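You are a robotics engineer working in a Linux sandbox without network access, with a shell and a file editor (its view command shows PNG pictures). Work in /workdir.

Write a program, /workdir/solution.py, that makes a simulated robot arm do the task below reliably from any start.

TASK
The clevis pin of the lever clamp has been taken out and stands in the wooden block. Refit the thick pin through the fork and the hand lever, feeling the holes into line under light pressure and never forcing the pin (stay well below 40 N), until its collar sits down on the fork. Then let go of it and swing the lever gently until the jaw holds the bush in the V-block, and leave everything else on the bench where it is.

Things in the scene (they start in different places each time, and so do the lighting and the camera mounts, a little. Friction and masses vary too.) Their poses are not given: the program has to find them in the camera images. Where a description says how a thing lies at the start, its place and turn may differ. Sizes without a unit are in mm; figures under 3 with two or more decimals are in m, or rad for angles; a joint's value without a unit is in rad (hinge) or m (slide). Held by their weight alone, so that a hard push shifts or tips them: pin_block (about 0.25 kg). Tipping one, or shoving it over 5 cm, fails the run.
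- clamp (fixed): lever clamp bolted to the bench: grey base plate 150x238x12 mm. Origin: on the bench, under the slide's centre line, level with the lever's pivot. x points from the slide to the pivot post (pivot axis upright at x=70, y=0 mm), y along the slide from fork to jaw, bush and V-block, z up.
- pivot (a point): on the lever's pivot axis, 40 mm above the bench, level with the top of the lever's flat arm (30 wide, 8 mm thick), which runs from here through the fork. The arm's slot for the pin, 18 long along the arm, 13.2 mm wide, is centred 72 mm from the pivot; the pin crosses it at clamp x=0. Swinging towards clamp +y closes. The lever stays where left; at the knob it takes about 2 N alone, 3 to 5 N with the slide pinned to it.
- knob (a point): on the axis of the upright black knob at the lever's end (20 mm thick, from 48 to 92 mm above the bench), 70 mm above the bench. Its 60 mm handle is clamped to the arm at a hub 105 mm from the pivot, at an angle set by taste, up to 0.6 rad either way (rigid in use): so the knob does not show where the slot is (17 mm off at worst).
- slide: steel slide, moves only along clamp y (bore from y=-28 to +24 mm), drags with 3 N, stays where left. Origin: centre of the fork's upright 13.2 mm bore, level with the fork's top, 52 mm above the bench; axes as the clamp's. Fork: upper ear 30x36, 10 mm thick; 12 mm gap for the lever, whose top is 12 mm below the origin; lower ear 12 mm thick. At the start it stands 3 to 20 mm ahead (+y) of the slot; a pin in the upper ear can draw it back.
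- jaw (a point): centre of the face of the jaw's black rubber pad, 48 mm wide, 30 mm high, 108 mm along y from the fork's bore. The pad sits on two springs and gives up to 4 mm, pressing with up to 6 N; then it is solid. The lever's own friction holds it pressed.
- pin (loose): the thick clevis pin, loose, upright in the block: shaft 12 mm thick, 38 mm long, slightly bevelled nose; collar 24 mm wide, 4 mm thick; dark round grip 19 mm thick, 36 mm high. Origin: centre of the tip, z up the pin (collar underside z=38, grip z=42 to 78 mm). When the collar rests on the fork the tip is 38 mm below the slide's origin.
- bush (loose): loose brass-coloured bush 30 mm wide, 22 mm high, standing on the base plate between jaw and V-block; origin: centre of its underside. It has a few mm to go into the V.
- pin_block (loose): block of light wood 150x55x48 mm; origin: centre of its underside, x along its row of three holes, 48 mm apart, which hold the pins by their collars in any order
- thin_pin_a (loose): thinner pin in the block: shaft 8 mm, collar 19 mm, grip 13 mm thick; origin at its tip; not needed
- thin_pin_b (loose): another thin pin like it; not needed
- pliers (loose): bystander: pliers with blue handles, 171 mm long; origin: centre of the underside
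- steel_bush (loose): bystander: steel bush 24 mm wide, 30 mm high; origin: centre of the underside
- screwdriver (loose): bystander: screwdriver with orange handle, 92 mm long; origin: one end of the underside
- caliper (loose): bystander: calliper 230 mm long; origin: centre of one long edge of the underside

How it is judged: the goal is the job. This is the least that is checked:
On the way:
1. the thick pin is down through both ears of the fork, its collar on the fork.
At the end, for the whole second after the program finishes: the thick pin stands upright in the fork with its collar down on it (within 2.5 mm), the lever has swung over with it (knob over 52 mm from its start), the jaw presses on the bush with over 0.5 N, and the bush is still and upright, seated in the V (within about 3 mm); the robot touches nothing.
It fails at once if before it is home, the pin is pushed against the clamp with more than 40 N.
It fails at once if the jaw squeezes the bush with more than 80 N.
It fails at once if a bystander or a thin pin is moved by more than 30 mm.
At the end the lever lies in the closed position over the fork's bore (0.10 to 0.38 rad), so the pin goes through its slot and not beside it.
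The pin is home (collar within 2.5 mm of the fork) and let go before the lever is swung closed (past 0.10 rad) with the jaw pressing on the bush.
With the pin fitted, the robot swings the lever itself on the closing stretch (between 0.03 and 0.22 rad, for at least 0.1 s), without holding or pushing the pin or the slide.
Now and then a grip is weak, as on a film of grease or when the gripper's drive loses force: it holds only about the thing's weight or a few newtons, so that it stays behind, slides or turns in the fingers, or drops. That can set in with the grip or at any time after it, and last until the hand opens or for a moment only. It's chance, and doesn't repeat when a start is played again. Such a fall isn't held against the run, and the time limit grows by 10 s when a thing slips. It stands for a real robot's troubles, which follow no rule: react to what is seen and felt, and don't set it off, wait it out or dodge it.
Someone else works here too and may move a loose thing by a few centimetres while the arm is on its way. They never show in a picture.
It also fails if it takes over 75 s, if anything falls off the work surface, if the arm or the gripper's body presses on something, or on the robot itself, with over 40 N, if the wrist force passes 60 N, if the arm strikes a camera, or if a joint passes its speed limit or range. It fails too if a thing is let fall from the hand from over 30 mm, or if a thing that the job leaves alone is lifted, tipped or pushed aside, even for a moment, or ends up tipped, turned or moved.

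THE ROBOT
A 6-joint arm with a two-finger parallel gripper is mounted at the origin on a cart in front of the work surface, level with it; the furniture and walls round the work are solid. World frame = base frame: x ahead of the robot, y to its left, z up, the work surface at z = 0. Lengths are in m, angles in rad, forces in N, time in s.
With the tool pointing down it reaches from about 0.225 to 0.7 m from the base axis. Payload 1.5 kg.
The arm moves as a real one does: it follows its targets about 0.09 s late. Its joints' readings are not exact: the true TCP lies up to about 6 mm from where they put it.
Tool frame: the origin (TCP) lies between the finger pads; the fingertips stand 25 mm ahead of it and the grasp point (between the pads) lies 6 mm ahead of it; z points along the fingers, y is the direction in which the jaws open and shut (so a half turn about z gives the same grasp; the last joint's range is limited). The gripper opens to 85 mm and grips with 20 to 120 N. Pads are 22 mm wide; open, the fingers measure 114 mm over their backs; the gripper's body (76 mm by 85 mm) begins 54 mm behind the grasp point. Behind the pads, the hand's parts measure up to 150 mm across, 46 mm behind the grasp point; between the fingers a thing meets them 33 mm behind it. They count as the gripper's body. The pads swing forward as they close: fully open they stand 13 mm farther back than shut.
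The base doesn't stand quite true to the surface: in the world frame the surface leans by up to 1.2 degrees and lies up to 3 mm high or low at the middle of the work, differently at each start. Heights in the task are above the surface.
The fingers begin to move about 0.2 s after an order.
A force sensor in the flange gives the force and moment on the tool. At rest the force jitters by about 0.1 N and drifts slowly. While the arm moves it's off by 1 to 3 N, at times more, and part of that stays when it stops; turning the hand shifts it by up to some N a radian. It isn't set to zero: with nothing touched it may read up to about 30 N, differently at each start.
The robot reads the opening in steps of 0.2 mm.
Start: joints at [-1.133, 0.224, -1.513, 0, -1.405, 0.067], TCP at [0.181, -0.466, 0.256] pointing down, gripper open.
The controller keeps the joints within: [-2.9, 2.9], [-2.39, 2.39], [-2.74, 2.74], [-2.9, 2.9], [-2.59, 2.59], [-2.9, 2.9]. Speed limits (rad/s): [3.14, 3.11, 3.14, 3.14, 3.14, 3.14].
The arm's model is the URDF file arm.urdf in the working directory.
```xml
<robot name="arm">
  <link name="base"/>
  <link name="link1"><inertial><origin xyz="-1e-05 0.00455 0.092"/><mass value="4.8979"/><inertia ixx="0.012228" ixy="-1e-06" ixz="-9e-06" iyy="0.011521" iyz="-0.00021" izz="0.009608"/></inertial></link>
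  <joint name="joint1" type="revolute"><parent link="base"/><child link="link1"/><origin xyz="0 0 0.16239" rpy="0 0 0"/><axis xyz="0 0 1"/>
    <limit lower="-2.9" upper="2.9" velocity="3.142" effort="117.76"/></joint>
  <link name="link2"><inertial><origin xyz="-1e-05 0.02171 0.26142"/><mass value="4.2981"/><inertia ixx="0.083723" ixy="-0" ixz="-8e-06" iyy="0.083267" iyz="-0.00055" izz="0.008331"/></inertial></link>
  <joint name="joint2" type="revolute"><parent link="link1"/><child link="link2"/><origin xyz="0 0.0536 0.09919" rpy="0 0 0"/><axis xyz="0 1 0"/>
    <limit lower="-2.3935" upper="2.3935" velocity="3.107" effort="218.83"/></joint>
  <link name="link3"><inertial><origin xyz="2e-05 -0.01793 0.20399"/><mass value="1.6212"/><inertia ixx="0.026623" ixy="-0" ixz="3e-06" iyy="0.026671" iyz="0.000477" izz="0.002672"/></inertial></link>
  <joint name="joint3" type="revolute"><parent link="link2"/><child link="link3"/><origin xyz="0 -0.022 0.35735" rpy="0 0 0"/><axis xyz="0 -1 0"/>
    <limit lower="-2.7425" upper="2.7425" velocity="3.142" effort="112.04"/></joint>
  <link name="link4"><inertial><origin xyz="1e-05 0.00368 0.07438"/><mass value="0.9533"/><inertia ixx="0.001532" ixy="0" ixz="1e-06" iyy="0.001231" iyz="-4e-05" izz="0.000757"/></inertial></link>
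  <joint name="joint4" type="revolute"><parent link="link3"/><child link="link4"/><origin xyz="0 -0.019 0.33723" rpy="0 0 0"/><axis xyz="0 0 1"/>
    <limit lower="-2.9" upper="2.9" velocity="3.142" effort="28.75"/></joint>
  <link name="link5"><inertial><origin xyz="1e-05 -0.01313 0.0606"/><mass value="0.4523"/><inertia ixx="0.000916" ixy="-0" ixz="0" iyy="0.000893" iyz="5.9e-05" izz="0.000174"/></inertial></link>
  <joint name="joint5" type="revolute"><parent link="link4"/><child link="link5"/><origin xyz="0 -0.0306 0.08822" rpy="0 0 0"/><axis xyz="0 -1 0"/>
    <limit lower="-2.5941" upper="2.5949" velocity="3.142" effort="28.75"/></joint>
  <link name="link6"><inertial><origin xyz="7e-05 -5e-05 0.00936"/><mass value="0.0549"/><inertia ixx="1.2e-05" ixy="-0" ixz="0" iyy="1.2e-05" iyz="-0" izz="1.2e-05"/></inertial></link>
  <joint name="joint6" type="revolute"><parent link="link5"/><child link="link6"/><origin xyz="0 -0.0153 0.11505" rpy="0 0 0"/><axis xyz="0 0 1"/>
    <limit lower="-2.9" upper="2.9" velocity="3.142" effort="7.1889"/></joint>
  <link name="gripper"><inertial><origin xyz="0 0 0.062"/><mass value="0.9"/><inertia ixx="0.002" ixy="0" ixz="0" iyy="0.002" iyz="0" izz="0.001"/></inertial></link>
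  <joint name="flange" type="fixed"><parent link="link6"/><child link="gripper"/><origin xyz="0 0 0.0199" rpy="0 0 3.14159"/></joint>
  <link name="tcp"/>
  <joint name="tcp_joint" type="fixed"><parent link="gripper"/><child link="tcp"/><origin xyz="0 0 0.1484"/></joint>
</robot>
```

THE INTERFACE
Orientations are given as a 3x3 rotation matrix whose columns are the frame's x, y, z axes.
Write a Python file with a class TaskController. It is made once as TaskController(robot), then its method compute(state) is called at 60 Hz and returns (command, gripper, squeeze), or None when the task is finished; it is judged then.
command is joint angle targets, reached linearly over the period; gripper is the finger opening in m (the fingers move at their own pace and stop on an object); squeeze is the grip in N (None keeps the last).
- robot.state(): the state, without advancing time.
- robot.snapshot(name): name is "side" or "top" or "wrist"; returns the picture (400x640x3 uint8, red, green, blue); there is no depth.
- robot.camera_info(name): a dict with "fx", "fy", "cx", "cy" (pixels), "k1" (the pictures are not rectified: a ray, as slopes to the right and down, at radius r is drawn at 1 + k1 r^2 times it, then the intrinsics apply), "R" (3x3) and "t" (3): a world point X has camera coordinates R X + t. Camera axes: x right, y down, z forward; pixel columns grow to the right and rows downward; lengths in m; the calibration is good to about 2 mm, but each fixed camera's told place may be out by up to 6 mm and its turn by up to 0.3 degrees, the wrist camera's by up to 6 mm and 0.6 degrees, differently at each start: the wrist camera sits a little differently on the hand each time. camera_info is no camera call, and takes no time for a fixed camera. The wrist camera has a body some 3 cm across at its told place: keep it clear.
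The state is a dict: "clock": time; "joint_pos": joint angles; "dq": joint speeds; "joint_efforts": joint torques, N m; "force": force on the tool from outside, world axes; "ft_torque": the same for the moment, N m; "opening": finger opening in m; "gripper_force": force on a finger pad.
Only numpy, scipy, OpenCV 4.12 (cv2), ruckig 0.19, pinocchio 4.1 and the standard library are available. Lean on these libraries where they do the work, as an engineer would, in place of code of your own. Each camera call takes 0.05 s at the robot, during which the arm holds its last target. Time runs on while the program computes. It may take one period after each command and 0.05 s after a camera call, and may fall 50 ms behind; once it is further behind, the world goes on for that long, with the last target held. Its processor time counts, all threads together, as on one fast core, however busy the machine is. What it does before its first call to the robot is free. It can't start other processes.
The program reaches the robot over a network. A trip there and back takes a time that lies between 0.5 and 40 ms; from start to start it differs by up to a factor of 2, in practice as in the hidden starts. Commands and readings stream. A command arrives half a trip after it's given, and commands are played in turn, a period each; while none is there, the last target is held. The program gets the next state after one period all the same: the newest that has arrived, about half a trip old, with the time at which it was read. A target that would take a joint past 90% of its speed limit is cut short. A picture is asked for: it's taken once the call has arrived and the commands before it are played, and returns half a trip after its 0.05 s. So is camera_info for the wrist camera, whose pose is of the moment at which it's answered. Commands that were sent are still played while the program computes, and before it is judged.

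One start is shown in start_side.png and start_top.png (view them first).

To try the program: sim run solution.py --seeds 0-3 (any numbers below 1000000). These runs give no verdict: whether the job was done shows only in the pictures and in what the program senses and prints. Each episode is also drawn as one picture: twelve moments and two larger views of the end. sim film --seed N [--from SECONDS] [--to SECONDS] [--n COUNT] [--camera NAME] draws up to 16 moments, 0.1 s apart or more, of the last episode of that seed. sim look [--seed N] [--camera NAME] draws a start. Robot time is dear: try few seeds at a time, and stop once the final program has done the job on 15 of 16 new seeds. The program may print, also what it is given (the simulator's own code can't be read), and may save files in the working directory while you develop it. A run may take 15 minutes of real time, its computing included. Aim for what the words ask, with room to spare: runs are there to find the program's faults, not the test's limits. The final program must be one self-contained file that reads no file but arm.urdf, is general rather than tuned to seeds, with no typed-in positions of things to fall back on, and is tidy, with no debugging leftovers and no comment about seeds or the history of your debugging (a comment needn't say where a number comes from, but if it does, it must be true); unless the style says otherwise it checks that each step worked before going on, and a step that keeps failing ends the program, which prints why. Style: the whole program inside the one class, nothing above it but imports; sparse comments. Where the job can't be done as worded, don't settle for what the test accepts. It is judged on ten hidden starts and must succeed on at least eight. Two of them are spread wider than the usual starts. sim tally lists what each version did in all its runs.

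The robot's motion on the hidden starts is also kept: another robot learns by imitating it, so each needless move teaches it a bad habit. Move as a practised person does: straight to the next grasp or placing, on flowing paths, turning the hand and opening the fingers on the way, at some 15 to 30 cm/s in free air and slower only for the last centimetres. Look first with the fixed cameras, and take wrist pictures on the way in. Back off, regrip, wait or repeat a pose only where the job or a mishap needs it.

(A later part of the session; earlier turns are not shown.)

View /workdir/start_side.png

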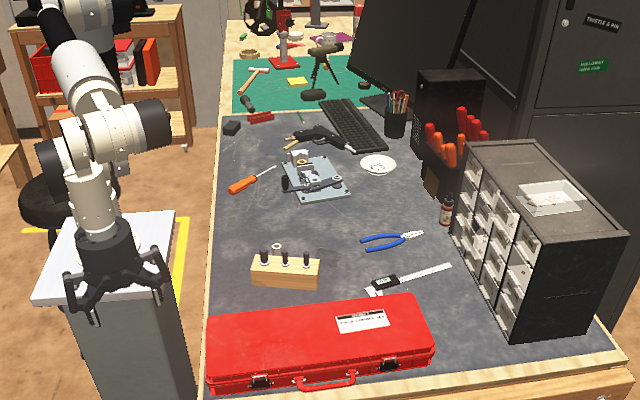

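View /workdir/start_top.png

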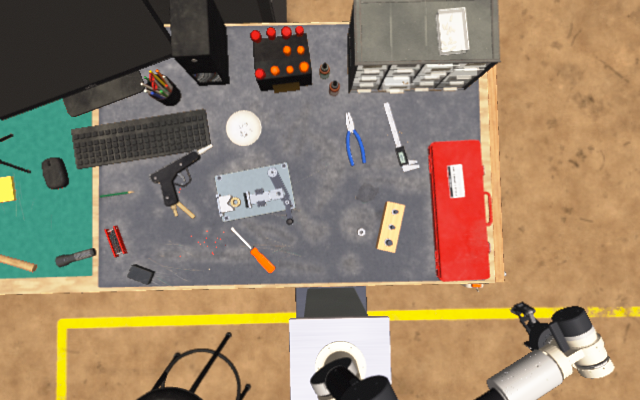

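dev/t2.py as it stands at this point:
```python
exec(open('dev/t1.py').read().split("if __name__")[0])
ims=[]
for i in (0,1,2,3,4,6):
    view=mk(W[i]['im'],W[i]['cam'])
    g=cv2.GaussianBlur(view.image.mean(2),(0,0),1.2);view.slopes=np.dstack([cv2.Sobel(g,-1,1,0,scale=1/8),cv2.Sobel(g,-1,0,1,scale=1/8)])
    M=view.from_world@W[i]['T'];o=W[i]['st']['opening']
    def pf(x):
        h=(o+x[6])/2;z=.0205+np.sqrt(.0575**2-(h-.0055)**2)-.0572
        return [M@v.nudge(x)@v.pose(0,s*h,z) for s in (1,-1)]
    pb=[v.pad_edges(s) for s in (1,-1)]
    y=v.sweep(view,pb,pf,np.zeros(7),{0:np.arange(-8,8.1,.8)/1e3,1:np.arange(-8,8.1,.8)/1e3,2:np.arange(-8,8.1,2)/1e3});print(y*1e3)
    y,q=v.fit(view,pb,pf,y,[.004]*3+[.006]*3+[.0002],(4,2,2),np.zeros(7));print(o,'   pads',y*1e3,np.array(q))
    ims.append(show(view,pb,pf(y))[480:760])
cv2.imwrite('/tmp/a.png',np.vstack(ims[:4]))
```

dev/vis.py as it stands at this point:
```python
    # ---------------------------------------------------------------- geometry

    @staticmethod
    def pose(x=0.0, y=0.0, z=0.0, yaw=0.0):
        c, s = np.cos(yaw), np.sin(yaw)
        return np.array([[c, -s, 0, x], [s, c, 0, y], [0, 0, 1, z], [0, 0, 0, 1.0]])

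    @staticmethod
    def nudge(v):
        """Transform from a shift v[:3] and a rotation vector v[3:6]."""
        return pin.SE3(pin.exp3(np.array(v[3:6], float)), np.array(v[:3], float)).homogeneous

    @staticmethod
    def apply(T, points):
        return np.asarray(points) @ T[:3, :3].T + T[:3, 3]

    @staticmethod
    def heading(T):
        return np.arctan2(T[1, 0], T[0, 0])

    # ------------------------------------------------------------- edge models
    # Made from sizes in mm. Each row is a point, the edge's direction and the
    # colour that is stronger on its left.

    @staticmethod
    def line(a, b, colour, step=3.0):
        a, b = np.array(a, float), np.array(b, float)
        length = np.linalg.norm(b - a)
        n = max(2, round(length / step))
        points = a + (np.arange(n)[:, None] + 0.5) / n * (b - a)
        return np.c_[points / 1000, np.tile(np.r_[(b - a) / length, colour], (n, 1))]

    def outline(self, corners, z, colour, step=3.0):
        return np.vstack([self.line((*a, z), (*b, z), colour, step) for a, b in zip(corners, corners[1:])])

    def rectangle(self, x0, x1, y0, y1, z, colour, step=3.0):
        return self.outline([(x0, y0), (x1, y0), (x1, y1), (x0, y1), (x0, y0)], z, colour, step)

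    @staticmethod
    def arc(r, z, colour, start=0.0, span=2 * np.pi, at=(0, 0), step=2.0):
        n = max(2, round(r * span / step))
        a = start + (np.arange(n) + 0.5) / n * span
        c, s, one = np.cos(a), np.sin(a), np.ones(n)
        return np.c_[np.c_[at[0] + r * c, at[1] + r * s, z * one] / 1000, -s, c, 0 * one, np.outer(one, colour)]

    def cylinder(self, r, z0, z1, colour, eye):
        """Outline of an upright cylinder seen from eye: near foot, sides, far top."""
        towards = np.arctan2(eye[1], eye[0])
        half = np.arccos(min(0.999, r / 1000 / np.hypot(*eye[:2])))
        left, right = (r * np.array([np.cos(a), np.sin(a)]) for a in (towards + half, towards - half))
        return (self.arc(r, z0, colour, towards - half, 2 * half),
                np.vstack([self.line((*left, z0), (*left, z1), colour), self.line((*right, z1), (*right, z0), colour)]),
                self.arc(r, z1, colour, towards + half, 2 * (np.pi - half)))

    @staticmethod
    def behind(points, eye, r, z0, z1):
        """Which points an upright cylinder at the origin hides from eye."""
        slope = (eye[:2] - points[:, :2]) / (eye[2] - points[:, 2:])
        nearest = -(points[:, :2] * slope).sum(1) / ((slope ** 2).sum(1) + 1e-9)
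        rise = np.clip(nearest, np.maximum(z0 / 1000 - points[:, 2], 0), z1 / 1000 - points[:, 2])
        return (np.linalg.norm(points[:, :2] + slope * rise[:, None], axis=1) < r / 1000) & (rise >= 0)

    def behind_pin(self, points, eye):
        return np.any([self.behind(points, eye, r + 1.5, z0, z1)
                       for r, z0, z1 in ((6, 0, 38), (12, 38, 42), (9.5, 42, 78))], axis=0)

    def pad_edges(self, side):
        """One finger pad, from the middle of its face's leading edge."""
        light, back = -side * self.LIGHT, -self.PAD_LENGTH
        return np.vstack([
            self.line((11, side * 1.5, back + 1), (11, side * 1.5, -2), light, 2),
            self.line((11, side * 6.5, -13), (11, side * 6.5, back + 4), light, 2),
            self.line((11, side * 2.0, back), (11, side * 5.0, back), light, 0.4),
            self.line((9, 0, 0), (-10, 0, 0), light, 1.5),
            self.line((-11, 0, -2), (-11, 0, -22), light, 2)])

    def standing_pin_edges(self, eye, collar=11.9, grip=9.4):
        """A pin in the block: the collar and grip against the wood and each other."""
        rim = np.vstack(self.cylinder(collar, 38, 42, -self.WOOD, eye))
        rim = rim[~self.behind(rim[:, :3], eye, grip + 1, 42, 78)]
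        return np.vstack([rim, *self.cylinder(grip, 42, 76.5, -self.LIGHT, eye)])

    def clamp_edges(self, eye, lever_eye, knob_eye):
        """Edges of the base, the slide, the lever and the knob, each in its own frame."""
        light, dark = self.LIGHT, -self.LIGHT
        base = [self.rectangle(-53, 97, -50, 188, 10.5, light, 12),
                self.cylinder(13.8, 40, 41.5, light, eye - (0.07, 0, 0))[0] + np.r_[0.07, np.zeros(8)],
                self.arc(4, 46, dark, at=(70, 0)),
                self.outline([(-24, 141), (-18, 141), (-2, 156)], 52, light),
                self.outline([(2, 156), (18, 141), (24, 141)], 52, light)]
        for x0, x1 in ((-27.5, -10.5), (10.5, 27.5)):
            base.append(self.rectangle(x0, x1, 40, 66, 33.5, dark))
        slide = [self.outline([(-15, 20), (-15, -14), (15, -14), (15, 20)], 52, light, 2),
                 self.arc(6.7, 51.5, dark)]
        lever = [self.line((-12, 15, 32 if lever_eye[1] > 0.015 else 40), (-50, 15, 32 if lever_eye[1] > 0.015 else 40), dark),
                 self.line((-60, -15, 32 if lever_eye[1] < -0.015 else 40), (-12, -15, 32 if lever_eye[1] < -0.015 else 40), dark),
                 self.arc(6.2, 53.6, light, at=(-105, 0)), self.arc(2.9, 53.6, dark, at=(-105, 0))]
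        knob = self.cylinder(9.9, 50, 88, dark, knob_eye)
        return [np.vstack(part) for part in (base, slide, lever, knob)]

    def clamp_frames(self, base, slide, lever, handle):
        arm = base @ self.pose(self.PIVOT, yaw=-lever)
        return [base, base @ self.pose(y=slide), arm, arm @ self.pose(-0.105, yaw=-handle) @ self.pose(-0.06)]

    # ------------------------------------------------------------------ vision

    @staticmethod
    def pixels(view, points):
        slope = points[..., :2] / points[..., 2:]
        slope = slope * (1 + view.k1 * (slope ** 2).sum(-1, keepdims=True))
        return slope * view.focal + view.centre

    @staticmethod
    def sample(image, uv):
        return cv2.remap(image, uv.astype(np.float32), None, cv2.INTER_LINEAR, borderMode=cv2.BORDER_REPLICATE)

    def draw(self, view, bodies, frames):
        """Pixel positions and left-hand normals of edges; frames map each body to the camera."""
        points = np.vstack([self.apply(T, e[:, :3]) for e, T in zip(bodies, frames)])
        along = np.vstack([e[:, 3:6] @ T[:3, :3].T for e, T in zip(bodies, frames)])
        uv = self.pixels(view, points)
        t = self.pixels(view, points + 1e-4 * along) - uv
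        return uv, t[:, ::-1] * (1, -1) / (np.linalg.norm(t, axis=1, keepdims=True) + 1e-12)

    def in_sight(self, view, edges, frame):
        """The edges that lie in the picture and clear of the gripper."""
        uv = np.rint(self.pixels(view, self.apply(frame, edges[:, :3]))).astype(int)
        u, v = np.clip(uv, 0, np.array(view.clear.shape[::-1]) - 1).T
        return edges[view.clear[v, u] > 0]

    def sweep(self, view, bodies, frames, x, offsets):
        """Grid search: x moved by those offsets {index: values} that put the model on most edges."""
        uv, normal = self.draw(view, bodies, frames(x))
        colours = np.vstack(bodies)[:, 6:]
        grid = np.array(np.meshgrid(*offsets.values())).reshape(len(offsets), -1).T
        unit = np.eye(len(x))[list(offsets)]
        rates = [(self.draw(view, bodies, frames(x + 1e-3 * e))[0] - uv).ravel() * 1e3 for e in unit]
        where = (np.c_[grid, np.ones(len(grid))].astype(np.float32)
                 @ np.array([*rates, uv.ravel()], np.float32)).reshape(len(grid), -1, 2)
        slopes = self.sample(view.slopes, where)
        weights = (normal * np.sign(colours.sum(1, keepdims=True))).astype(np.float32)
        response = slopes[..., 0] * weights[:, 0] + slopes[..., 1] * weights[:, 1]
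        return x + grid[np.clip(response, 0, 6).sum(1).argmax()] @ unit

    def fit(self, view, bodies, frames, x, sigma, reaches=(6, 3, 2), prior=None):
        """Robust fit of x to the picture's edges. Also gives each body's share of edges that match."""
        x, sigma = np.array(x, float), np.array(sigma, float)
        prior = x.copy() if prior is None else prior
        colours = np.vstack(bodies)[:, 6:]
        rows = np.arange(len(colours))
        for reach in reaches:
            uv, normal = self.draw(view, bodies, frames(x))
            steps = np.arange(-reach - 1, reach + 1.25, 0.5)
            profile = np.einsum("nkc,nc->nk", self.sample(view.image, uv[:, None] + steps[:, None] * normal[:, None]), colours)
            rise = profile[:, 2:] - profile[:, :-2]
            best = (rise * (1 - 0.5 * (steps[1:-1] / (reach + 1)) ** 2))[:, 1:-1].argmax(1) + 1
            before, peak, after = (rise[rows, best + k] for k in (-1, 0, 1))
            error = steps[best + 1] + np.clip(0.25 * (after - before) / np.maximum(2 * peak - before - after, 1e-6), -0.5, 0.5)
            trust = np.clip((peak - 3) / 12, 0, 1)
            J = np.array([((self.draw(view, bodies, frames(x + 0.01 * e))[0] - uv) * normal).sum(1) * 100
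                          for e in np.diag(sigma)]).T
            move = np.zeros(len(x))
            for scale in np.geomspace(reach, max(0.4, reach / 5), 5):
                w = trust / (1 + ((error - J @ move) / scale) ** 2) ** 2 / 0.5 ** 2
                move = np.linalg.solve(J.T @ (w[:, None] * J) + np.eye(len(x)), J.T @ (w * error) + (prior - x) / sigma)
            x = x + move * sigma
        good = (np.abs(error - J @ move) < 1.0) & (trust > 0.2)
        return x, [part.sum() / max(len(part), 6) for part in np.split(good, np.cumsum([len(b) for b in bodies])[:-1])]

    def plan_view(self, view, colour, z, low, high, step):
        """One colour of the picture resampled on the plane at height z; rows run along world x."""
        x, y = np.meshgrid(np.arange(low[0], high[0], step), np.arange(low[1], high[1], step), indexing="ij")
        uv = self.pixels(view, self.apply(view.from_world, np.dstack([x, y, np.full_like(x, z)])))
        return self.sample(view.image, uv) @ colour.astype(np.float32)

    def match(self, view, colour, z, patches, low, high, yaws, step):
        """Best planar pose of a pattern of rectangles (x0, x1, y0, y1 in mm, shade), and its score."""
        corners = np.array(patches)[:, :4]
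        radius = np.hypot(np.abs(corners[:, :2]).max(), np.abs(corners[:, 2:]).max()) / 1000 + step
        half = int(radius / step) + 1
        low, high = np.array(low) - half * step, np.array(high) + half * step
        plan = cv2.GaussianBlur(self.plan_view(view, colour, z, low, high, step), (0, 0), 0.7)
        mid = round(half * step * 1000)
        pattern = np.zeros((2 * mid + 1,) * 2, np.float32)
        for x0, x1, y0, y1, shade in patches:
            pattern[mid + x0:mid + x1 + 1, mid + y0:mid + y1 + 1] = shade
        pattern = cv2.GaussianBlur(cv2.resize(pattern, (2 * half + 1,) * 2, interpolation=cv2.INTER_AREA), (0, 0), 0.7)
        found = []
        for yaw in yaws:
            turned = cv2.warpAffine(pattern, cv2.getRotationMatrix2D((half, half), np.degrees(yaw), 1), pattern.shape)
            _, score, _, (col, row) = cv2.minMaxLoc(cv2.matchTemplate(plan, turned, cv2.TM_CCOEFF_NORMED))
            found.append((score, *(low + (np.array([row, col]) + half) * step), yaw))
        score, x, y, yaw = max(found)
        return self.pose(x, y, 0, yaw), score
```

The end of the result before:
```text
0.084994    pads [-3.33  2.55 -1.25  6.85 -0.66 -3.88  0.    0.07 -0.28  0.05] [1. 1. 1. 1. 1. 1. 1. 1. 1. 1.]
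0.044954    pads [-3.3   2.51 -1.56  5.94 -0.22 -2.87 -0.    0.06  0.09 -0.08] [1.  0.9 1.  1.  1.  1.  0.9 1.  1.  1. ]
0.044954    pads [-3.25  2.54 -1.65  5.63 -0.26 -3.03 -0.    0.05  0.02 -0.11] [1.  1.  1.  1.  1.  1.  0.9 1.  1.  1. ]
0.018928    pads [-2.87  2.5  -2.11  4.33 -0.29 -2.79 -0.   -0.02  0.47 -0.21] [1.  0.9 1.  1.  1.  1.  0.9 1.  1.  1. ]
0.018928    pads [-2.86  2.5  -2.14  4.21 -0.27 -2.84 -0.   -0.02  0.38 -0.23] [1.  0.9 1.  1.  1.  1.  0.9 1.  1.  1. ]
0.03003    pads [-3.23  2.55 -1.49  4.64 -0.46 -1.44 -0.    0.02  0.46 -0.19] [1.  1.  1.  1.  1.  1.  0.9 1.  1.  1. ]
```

```bash
cd /workdir; cat > dev/head.py <<'E'
from types import SimpleNamespace

import cv2
import numpy as np
import pinocchio as pin
import ruckig


class TaskController:
    """Refits the clevis pin of a lever clamp and closes the clamp."""

    DT = 1 / 60
    PIVOT = 0.070
    PAD_LENGTH = 37.5
    OPEN = 0.038
    SQUEEZE = 60.0
    GRIP_HEIGHT = 0.070      # of the TCP above the pin's tip
    CARRY_HEIGHT = 0.105     # of the pin's tip above the bench
    DOWN = np.diag([1.0, -1.0, -1.0, 1.0])
    LIGHT = np.ones(3) / 3
    WOOD = np.array([0.5, 0.0, -0.5])
    YELLOW = np.array([0.0, 1.0, -1.0])
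    BLOCK_PATTERN = [(-75, 75, -27, 27, 1), (-57, -39, -9, 9, 0), (-9, 9, -9, 9, 0), (39, 57, -9, 9, 0)]
    PLATE_CENTRE = (0.022, 0.069)
    CLAMP_PATTERN = [(-75, 75, -119, 119, 1), (-62, 40, -98, -68, -0.2), (34, 62, -83, -55, 2),
                     (-37, -7, -92, 20, 2.2), (-49, -33, -29, -3, -0.2), (-11, 5, -29, -3, -0.2),
                     (-46, 2, 26, 33, -0.5), (-46, 2, 75, 112, 2.5)]

    def __init__(self, robot):
        cv2.setNumThreads(1)
        self.robot = robot
        self.model = pin.buildModelFromUrdf("arm.urdf")
        self.data = self.model.createData()
        self.tcp = self.model.getFrameId("tcp")
        self.planner = ruckig.Ruckig(6, self.DT)
        self.plan, self.step = ruckig.InputParameter(6), ruckig.OutputParameter(6)
        self.plan.synchronization = ruckig.Synchronization.Phase
        self.plan.max_acceleration = [1.2] * 3 + [6.0] * 3
        self.plan.max_jerk = [10.0] * 3 + [50.0] * 3
        self.bias, self.readings = np.zeros(3), []
        self.sense(robot.state())
        self.tare()
        self.q = np.array(self.state["joint_pos"])
        self.plan.current_position = self.coordinates(self.hand)
        self.opening, self.squeeze = self.OPEN, self.SQUEEZE
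        self.mount = None
        self.script = self.job()

    def compute(self, state):
        self.sense(state)
        try:
            next(self.script)
        except StopIteration:
            return None
        except RuntimeError as reason:
            print("Stopped:", reason)
            return None
        return self.q, self.opening, self.squeeze

E
cat > dev/motion.py <<'E'
    # ------------------------------------------------------------------ motion

    def forward(self, q):
        pin.framesForwardKinematics(self.model, self.data, np.asarray(q))
        return self.data.oMf[self.tcp].homogeneous

    def coordinates(self, hand):
        """A hand pose as x, y, z, heading and lean about world x and y."""
        axis = np.cross([0, 0, -1], hand[:3, 2])
        lean = axis / (np.linalg.norm(axis) + 1e-12) * np.arccos(min(1.0, -hand[2, 2]))
        return np.r_[hand[:3, 3], self.heading(pin.exp3(-lean) @ hand[:3, :3]), lean[:2]]

    def hand_at(self, c):
        return self.nudge([*c[:3], c[4], c[5], 0]) @ self.pose(yaw=c[3]) @ self.DOWN

    def inverse(self, goal, q, rounds=3):
        for _ in range(rounds):
            hand = self.forward(q)
            error = np.r_[goal[:3, 3] - hand[:3, 3], pin.log3(goal[:3, :3] @ hand[:3, :3].T)]
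            J = pin.computeFrameJacobian(self.model, self.data, q, self.tcp, pin.LOCAL_WORLD_ALIGNED)
            q = q + np.clip(J.T @ np.linalg.solve(J @ J.T + 1e-5 * np.eye(6), error), -0.3, 0.3)
        return q

    def sense(self, state):
        self.state = state
        self.hand = self.forward(state["joint_pos"])
        self.readings = self.readings[-7:] + [self.hand[:3, :3].T @ state["force"]]
        self.force = self.hand[:3, :3] @ (np.mean(self.readings[-2:], axis=0) - self.bias)

    def tare(self):
        self.bias, self.force = np.mean(self.readings, axis=0), np.zeros(3)

    def advance(self):
        """One period along the plan; True once it has arrived."""
        result = self.planner.update(self.plan, self.step)
        self.step.pass_to_input(self.plan)
        q = self.inverse(self.hand_at(self.step.new_position), self.q)
        if np.any(np.abs(q) > self.model.upperPositionLimit - 0.03) or np.abs(q - self.q).max() > 2.8 * self.DT:
            raise RuntimeError("the path leaves the arm's range")
        self.q = q
        return result == ruckig.Result.Finished

    def move(self, goal, speed=0.3, blend=0.0, limit=25.0):
        """Head for goal and hand over within blend of it. False if a force above limit stops the hand."""
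        target = self.coordinates(goal)
        way = np.abs(target - self.plan.current_position)[:3]
        self.plan.control_interface = ruckig.ControlInterface.Position
        self.plan.target_position, self.plan.target_velocity = target, np.zeros(6)
        self.plan.max_velocity = [*(speed * np.maximum(way / (np.linalg.norm(way) + 1e-9), 0.4)), 1.5, 1.0, 1.0]
        while True:
            arrived = self.advance()
            yield
            if np.linalg.norm(self.force) > limit:
                return False
            if arrived or np.linalg.norm((target - self.plan.current_position)[:3]) < blend:
                return True

    def glide(self, velocity, turn=0.0):
        self.plan.control_interface = ruckig.ControlInterface.Velocity
        self.plan.target_velocity = [*velocity, turn, 0.0, 0.0]
        self.advance()
        yield

    def wait(self, seconds):
        for _ in range(round(seconds / self.DT)):
            yield from self.glide(np.zeros(3))

E
cat > dev/job.py <<'E'
    # ----------------------------------------------------------------- looking

    def picture(self, name):
        before = self.robot.state()
        image = self.robot.snapshot(name).astype(np.float32)
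        after = self.robot.state()
        view = SimpleNamespace(image=image, clear=np.zeros(image.shape[:2], np.uint8), opening=after["opening"])
        if name != "wrist" or self.mount is None:
            info = self.robot.camera_info(name)
            self.lens = dict(k1=info["k1"], focal=np.array([info["fx"], info["fy"]]), centre=np.array([info["cx"], info["cy"]]))
            view.from_world = pin.SE3(np.array(info["R"]), np.array(info["t"])).homogeneous
        vars(view).update(self.lens)
        grey = cv2.GaussianBlur(cv2.cvtColor(image, cv2.COLOR_RGB2GRAY), (0, 0), 1.3)
        view.slopes = np.dstack([cv2.Sobel(grey, -1, 1, 0, scale=1 / 8), cv2.Sobel(grey, -1, 0, 1, scale=1 / 8)])
        view.clear[4:-4, 4:-4] = 1
        if name == "wrist":
            span = max(after["clock"] - before["clock"], 0.05)
            path = CubicHermiteSpline([-span, 0], [before["joint_pos"], after["joint_pos"]], [before["dq"], after["dq"]])
            view.hand = self.forward(path(-0.05))
            if self.mount is None:
                self.mount = view.from_world @ view.hand
            view.from_world = self.mount @ np.linalg.inv(view.hand)
            self.mask_gripper(view)
        return view

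    def pad_frames(self, opening):
        ahead = 0.025 - 0.0572 + np.sqrt(0.0575 ** 2 - (opening / 2 - 0.0055) ** 2)
        return [self.pose(0, side * opening / 2, ahead) for side in (1, -1)]

    def mask_gripper(self, view):
        for side, pad in zip((1, -1), self.pad_frames(view.opening)):
            shape = np.array([(11, -1, 2), (11, 14, 2), (11, 20, -33), (11, 44, -36), (11, 110, -80),
                              (-30, -1, -40), (-12, -1, 2)]) * (1e-3, side * 1e-3, 1e-3)
            cv2.fillPoly(view.clear, [self.pixels(view, self.apply(self.mount @ pad, shape)).astype(np.int32)], 0)
        view.clear[-30:] = 0

    def calibrate(self):
        """Find where the wrist camera really sits from its view of the finger pads."""
        view = self.picture("wrist")
        bodies = [self.pad_edges(side) for side in (1, -1)]
        frames = lambda x: [self.mount @ self.nudge(x) @ pad for pad in self.pad_frames(view.opening)]
        span = np.linspace(-0.009, 0.009, 21)
        x = self.sweep(view, bodies, frames, np.zeros(6), {0: span, 1: span, 2: span[::2]})
        x, shares = self.fit(view, bodies, frames, x, [0.004] * 3 + [0.004] * 3, (4, 2, 2), np.zeros(6))
        self.note("calib", view, bodies, frames(x), x, shares)
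        if min(shares) < 0.5:
            raise RuntimeError("the wrist camera does not show the finger pads where they should be")
        self.mount = self.mount @ self.nudge(x)

    def note(self, *a):
        pass

    def survey(self):
        """Clamp, knob and block from the top camera."""
        view = self.picture("top")
        reach = (0.26, -0.40), (0.70, 0.40)
        plate, plate_score = self.match(view, self.LIGHT, 0.02, self.CLAMP_PATTERN, *reach, np.radians(range(-90, 91, 10)), 0.006)
        block, block_score = self.match(view, self.YELLOW, 0.048, self.BLOCK_PATTERN, *reach, np.radians(range(-90, 90, 10)), 0.006)
        if plate_score < 0.4 or block_score < 0.6:
            raise RuntimeError("the top camera does not show the clamp and the pin block")
        found = []
        for rough, edges in ((plate, self.rectangle(-75, 75, -119, 119, 10, self.LIGHT, 10)),
                             (block, self.rectangle(-75, 75, -27.5, 27.5, 48, self.WOOD, 6))):
            place = lambda x: rough @ self.pose(x[0], x[1], 0, x[2])
            x, _ = self.fit(view, [edges], lambda x: [view.from_world @ place(x)], np.zeros(3), [0.01, 0.01, 0.1], (4, 2, 2))
            found.append(place(x))
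        self.clamp, self.block = found[0] @ self.pose(*np.negative(self.PLATE_CENTRE)), found[1]
        radius, angle = np.meshgrid(np.arange(0.154, 0.170, 0.001), np.arange(-0.75, 0.4, 0.005))
        spots = np.dstack([self.PIVOT - radius * np.cos(angle), radius * np.sin(angle), np.full_like(angle, 0.075)])
        shade = self.sample(cv2.GaussianBlur(view.image, (0, 0), 2), self.pixels(view, self.apply(view.from_world @ self.clamp, spots))).sum(2)
        self.knob = spots.reshape(-1, 3)[shade.argmin()]
        self.slide = self.lever = None
        print("survey", plate_score, block_score, self.knob, self.clamp[:3, 3], self.heading(self.clamp), self.block[:3, 3])

    def eye(self, frame):
        return np.linalg.inv(frame)[:3, 3]

    def see_block(self, view, search):
        """Update the block's pose and find the thick pin in it. False if they are not seen."""
        block = self.block
        if search:
            yaws = self.heading(block) + np.radians(range(-30, 31, 6))
            block, _ = self.match(view, self.YELLOW, block[2, 3] + 0.048, self.BLOCK_PATTERN, block[:2, 3] - 0.08, block[:2, 3] + 0.08, yaws, 0.003)
            block[2, 3] = self.block[2, 3]
        origin = view.from_world @ block
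        top = self.in_sight(view, self.rectangle(-75, 75, -27.5, 27.5, 48, self.WOOD, 4), origin)
        if len(top) < 12:
            return False
        sigma = [0.004, 0.004, 0.006, 0.004, 0.004, 0.05] if search else [0.002, 0.002, 0.0015, 0.002, 0.002, 0.01]
        x, (share,) = self.fit(view, [top], lambda x: [origin @ self.nudge(x)], np.zeros(6), sigma, (12, 5, 2))
        block = block @ self.nudge(x)
        self.note("block", view, [top], [origin @ self.nudge(x)], x, share)
        if share < 0.55:
            return False
        self.block = block
        best = 0
        for hole in (-0.048, 0, 0.048) if search else (self.hole,):
            stand = block @ self.pose(hole, 0, 0.010)
            origin = view.from_world @ stand
            edges = self.in_sight(view, self.standing_pin_edges(self.eye(origin)), origin)
            if len(edges) < 12:
                continue
            x, (share,) = self.fit(view, [edges], lambda x: [origin @ self.pose(*x)], np.zeros(2), [0.0015] * 2, (4, 2))
            self.note("pin", view, [edges], [origin @ self.pose(*x)], x, share)
            if share > best:
                best, self.hole, self.pin = share, hole, stand @ self.pose(*x)
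        return best > 0.6

    def see_clamp(self, view, pin_pose):
        """Update the clamp's pose and its joints, leaving out what the pin hides. False if they are not seen."""
        first = self.slide is None
        origin = view.from_world @ self.clamp
        frames = lambda x: self.clamp_frames(origin @ self.nudge(x), *x[6:])

        def visible(x):
            now, to_pin = frames(x), np.linalg.inv(view.from_world @ pin_pose)
            parts = self.clamp_edges(*[self.eye(now[k]) for k in (0, 2, 3)])
            parts = [e[~self.behind_pin(self.apply(to_pin @ T, e[:, :3]), to_pin[:3, 3])] for e, T in zip(parts, now)]
            return [self.in_sight(view, e, T) for e, T in zip(parts, now)]

        if first:
            x = np.r_[np.zeros(6), -0.01, -0.25, 0]
            span = np.linspace(-0.022, 0.022, 23)
            base = visible(x)[:1]
            x = self.sweep(view, base, frames, x, {0: span, 1: span, 2: [-0.005, 0, 0.005], 5: [-0.015, 0, 0.015]})
            x, _ = self.fit(view, visible(x)[:1], frames, x, [0.004] * 3 + [0.015] * 3 + [1e-3] * 3, (5, 2))
            x = self.sweep(view, visible(x)[1:2], lambda x: frames(x)[1:], x, {6: np.arange(-0.02, 0.035, 0.0005)})
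            x = self.sweep(view, visible(x)[2:3], lambda x: frames(x)[2:], x, {7: np.arange(-0.3, 0.3, 0.005)})
        else:
            x = np.r_[np.zeros(6), self.slide, self.lever, self.handle]
        bodies = visible(x)
        if first:
            bodies[3] = bodies[3][:0]
        x, shares = self.fit(view, bodies, frames, x, [0.003] * 3 + [0.008] * 3 + [0.002, 0.03, 0.06])
        self.note("clamp", view, bodies, frames(x), x, shares)
        if shares[0] < 0.45:
            return False
        self.clamp = self.clamp @ self.nudge(x)
        self.slide, self.lever, self.handle = x[6:]
        if first:
            knob = self.apply(np.linalg.inv(self.clamp_frames(np.eye(4), *x[6:])[2]), self.knob)
            self.handle = np.arctan2(knob[1], -knob[0] - 0.105)
        return True

    # --------------------------------------------------------------------- job

    def job(self):
        self.survey()
        self.calibrate()
        look = self.block @ self.pose(-0.045, 0, 0.185) @ self.DOWN
        yield from self.move(look, blend=0.002)
        yield from self.wait(0.05)
        print(self.see_block(self.picture("wrist"), True))
        yield from self.move(self.pin @ self.pose(z=self.GRIP_HEIGHT + 0.045) @ self.DOWN, blend=0.002)
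        yield from self.wait(0.05)
        print(self.see_block(self.picture("wrist"), False))
        self.tare()
        yield from self.move(self.pin @ self.pose(z=self.GRIP_HEIGHT) @ self.DOWN, 0.12, limit=10)
        self.opening = 0.0
        yield from self.wait(0.8)
        self.picture("wrist")
        held = np.linalg.inv(self.hand) @ self.pin
        print("held", held, self.state["opening"])
        held[1, 3] = 0
        self.clamp[2, 3] = self.block[2, 3]
        up = self.hand @ self.pose(z=-0.1)
        yield from self.move(up, 0.2, blend=0.045)
        yield from self.move(self.clamp @ self.pose(-0.005, -0.02, self.CARRY_HEIGHT + self.GRIP_HEIGHT) @ self.DOWN, blend=0.002)
        yield from self.wait(0.05)
        view = self.picture("wrist")
        print(self.see_clamp(view, view.hand @ held))
        for h in (0.062, 0.057):
            yield from self.move(self.clamp @ self.pose(0, self.slide, h) @ np.linalg.inv(held), 0.15)
            yield from self.wait(0.2)
            view = self.picture("wrist")
            print(self.see_clamp(view, view.hand @ held))
        self.tare()
        def tip():
            return (np.linalg.inv(self.clamp) @ self.hand @ held)[:3, 3]
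        slot = -0.0 + 0.07 * np.tan(self.lever)
        print("slide", self.slide, "slot", slot)
        R = self.clamp[:3, :3]
        while self.force[2] < 5 and tip()[2] > 0.012:
            e = np.array([0, self.slide]) - tip()[:2]
            yield from self.glide(R @ np.r_[2 * e, -0.008])
        yield from self.wait(0.5)
        print("contact", tip(), self.force)
        self.picture("wrist")
        if tip()[2] > 0.045:
            return
        t = self.state["clock"]
        while tip()[2] > 0.036 and tip()[1] > slot - 0.004 and self.state["clock"] < t + 8 and np.linalg.norm(self.force) < 20:
            yield from self.glide(R @ np.r_[-2 * tip()[0], -0.005, np.clip(0.0008 * (self.force[2] - 3), -0.008, 0.008)])
        print("drop", tip(), self.force)
        yield from self.wait(0.3)
        self.picture("wrist")
        while self.force[2] < 8 and tip()[2] > 0.008:
            f = R.T @ self.force
            yield from self.glide(R @ np.r_[0.0005 * f[:2], -0.008])
        yield from self.wait(0.3)
        print("home", tip(), self.force)
        self.picture("wrist")
        self.opening = self.OPEN
        yield from self.wait(0.5)
        yield from self.move(self.hand @ self.pose(z=-0.05))
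        self.picture("wrist")
        self.slide = tip()[1]
        self.lever = np.arctan(self.slide / 0.07)
        knob = self.clamp_frames(self.clamp, self.slide, self.lever, self.handle)[3]
        yield from self.move(self.pose(*knob[:2, 3], knob[2, 3] + 0.125, self.heading(self.clamp)) @ self.DOWN)
        yield from self.wait(0.1)
        print(self.see_clamp(self.picture("wrist"), self.clamp @ self.pose(0, self.slide, 0.014)))
E
cat > dev/hook.py <<'E'


import pickle, os, time, glob
class TaskController(TaskController):
    def __init__(s, robot):
        np.set_printoptions(precision=4, suppress=True, linewidth=200)
        s.log, s.views, s.notes, s.marks = [], [], [], []
        super().__init__(robot)
    def picture(s, name):
        v = super().picture(name); v.clock = s.robot.state()['clock']; v.name = name; v.mount = s.mount; s.views.append(v); return v
    def note(s, tag, view, bodies, frames, x, shares):
        print(f"  {s.state['clock']:.2f} {tag}", (np.array(x) * 1e3).round(1), np.round(shares, 2))
        s.notes.append((tag, len(s.views) - 1, bodies, frames))
    def compute(s, st):
        r = super().compute(st)
        s.log.append(dict(st=st, q=s.q.copy(), hand=s.hand, f=s.force.copy(), plan=np.array(s.plan.current_position), clamp=getattr(s, 'clamp', None), held=getattr(s, 'held', None), g=s.opening))
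        if r is None:
            n = len(glob.glob('data/run_*.pkl'))
            for v in s.views: v.image = v.image.astype('u1'); v.slopes = None
            pickle.dump(dict(log=s.log, views=s.views, notes=s.notes), open(f'data/run_{n:03d}_{os.getpid()}.pkl', 'wb')); print('saved', f'run_{n:03d}_{os.getpid()}')
        return r
E
sed -i 's/^import ruckig/import ruckig\nfrom scipy.interpolate import CubicHermiteSpline/' dev/head.py
sed -i 's/knob = self.cylinder(9.9, 50, 88, dark, knob_eye)/knob = self.cylinder(9.9, 56, 88, dark, knob_eye)[1:]/' dev/vis.py; echo >> dev/vis.py
cat > dev/show.py <<'E'
import sys,pickle,glob,cv2,numpy as np
sys.path.insert(0,'.')
from solution import TaskController as C
v=C.__new__(C)
def load(k): return pickle.load(open(sorted(glob.glob(f'data/run_{k}*.pkl'))[-1],'rb'))
def show(D,i,z=2):
    view=D['views'][i];im=cv2.resize(view.image[:,:,::-1],None,fx=z,fy=z,interpolation=cv2.INTER_CUBIC)
    for tag,k,b,f in D['notes']:
        if k==i:
            for p in (v.draw(view,b,f)[0]+.5)*z-.5: cv2.circle(im,tuple(np.rint(p*16).astype(int).tolist()),8*z if z<3 else 16,(0,0,255),-1,cv2.LINE_AA,4)
    cv2.putText(im,f'{i} t={view.clock:.2f}',(5,20),0,.6,(0,255,255),1)
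    return im
if __name__=='__main__':
    D=load(sys.argv[1])
    if len(sys.argv)>2: out=np.vstack([show(D,int(i)) for i in sys.argv[2:]])
    else:
        ims=[show(D,i,1) for i in range(len(D['views']))];ims+=[ims[0]*0]*(-len(ims)%3);out=np.vstack([np.hstack(ims[i:i+3]) for i in range(0,len(ims),3)])
    cv2.imwrite('/tmp/a.png',out)
E
cat > dev/go.sh <<'E'
cat dev/head.py dev/vis.py dev/motion.py dev/job.py > solution.py; cat solution.py dev/hook.py > dev/run.py; sim run dev/run.py --seeds $1
E
sh dev/go.sh 0; python3 dev/show.py 000
```

View /tmp/a.png

```text
seed 0: ran (17.81 s, 0.23 s of it while the program computed)
  peaks (forces smoothed over 0.04 s; joint_speed as a share of its limit): {'wrist_N': 17.93, 'joint_speed': 0.29}
  printed:
    survey 0.8975953459739685 0.9769591093063354 [-0.0891 -0.0398  0.075 ] [0.5277 0.0651 0.    ] 0.05135274958897693 [ 0.6205 -0.0896  0.    ]
      0.00 calib [-3.3  2.5 -1.5  7.2 -3.5 -3.9] [0.93 0.98]
      2.26 block [ 1.4 -1.2  3.6  0.4 -1.  10.9] 1.0
      2.26 pin [0.8 0.1] 0.25
      2.26 pin [-0.6 -0.1] 1.0
      2.26 pin [3.  1.2] 0.35
    True
      2.88 block [-0.6 -0.  -1.  -0.2 -1.7 -1.9] 0.97
      2.88 pin [-0.7 -0. ] 0.68
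    True
    held [[ 1.      0.0005 -0.0007 -0.    ]
     [ 0.0005 -1.      0.      0.0001]
     [-0.0007 -0.     -1.      0.0695]
     [ 0.      0.      0.      1.    ]] 0.017472
      5.71 clamp [   2.7   -1.4    0.2   19.1  -12.9   10.1   -7.7 -281.3    0. ] [0.93 0.96 1.   0.  ]
    True
      6.58 clamp [  -0.3   -0.1   -0.1    0.4   -0.2    0.1   -7.9 -284.7  100.7] [0.87 0.85 0.97 0.  ]
    True
      7.12 clamp [  -0.    -0.1    0.4   -1.6   -0.8    0.1   -7.8 -283.5  100.7] [0.91 0.92 1.   0.  ]
    True
    slide -0.007824754221599131 slot -0.020391936138148114
    contact [ 0.0003 -0.0077  0.0412] [-2.2167 -0.1398 10.3554]
    drop [ 0.0009 -0.0245  0.0423] [-8.1279  8.9518  2.1925]
    home [ 0.0008 -0.0252  0.041 ] [-9.3343  8.4931 13.9564]
      16.33 clamp [   0.5    0.3    0.4    2.7   -5.     1.4  -23.6 -344.8   72.1] [0.82 0.93 0.13 0.03]
    True
    saved run_000_1872
seed 0 drawn, picture: /workdir/pics/film_3_0.png
1 run
```

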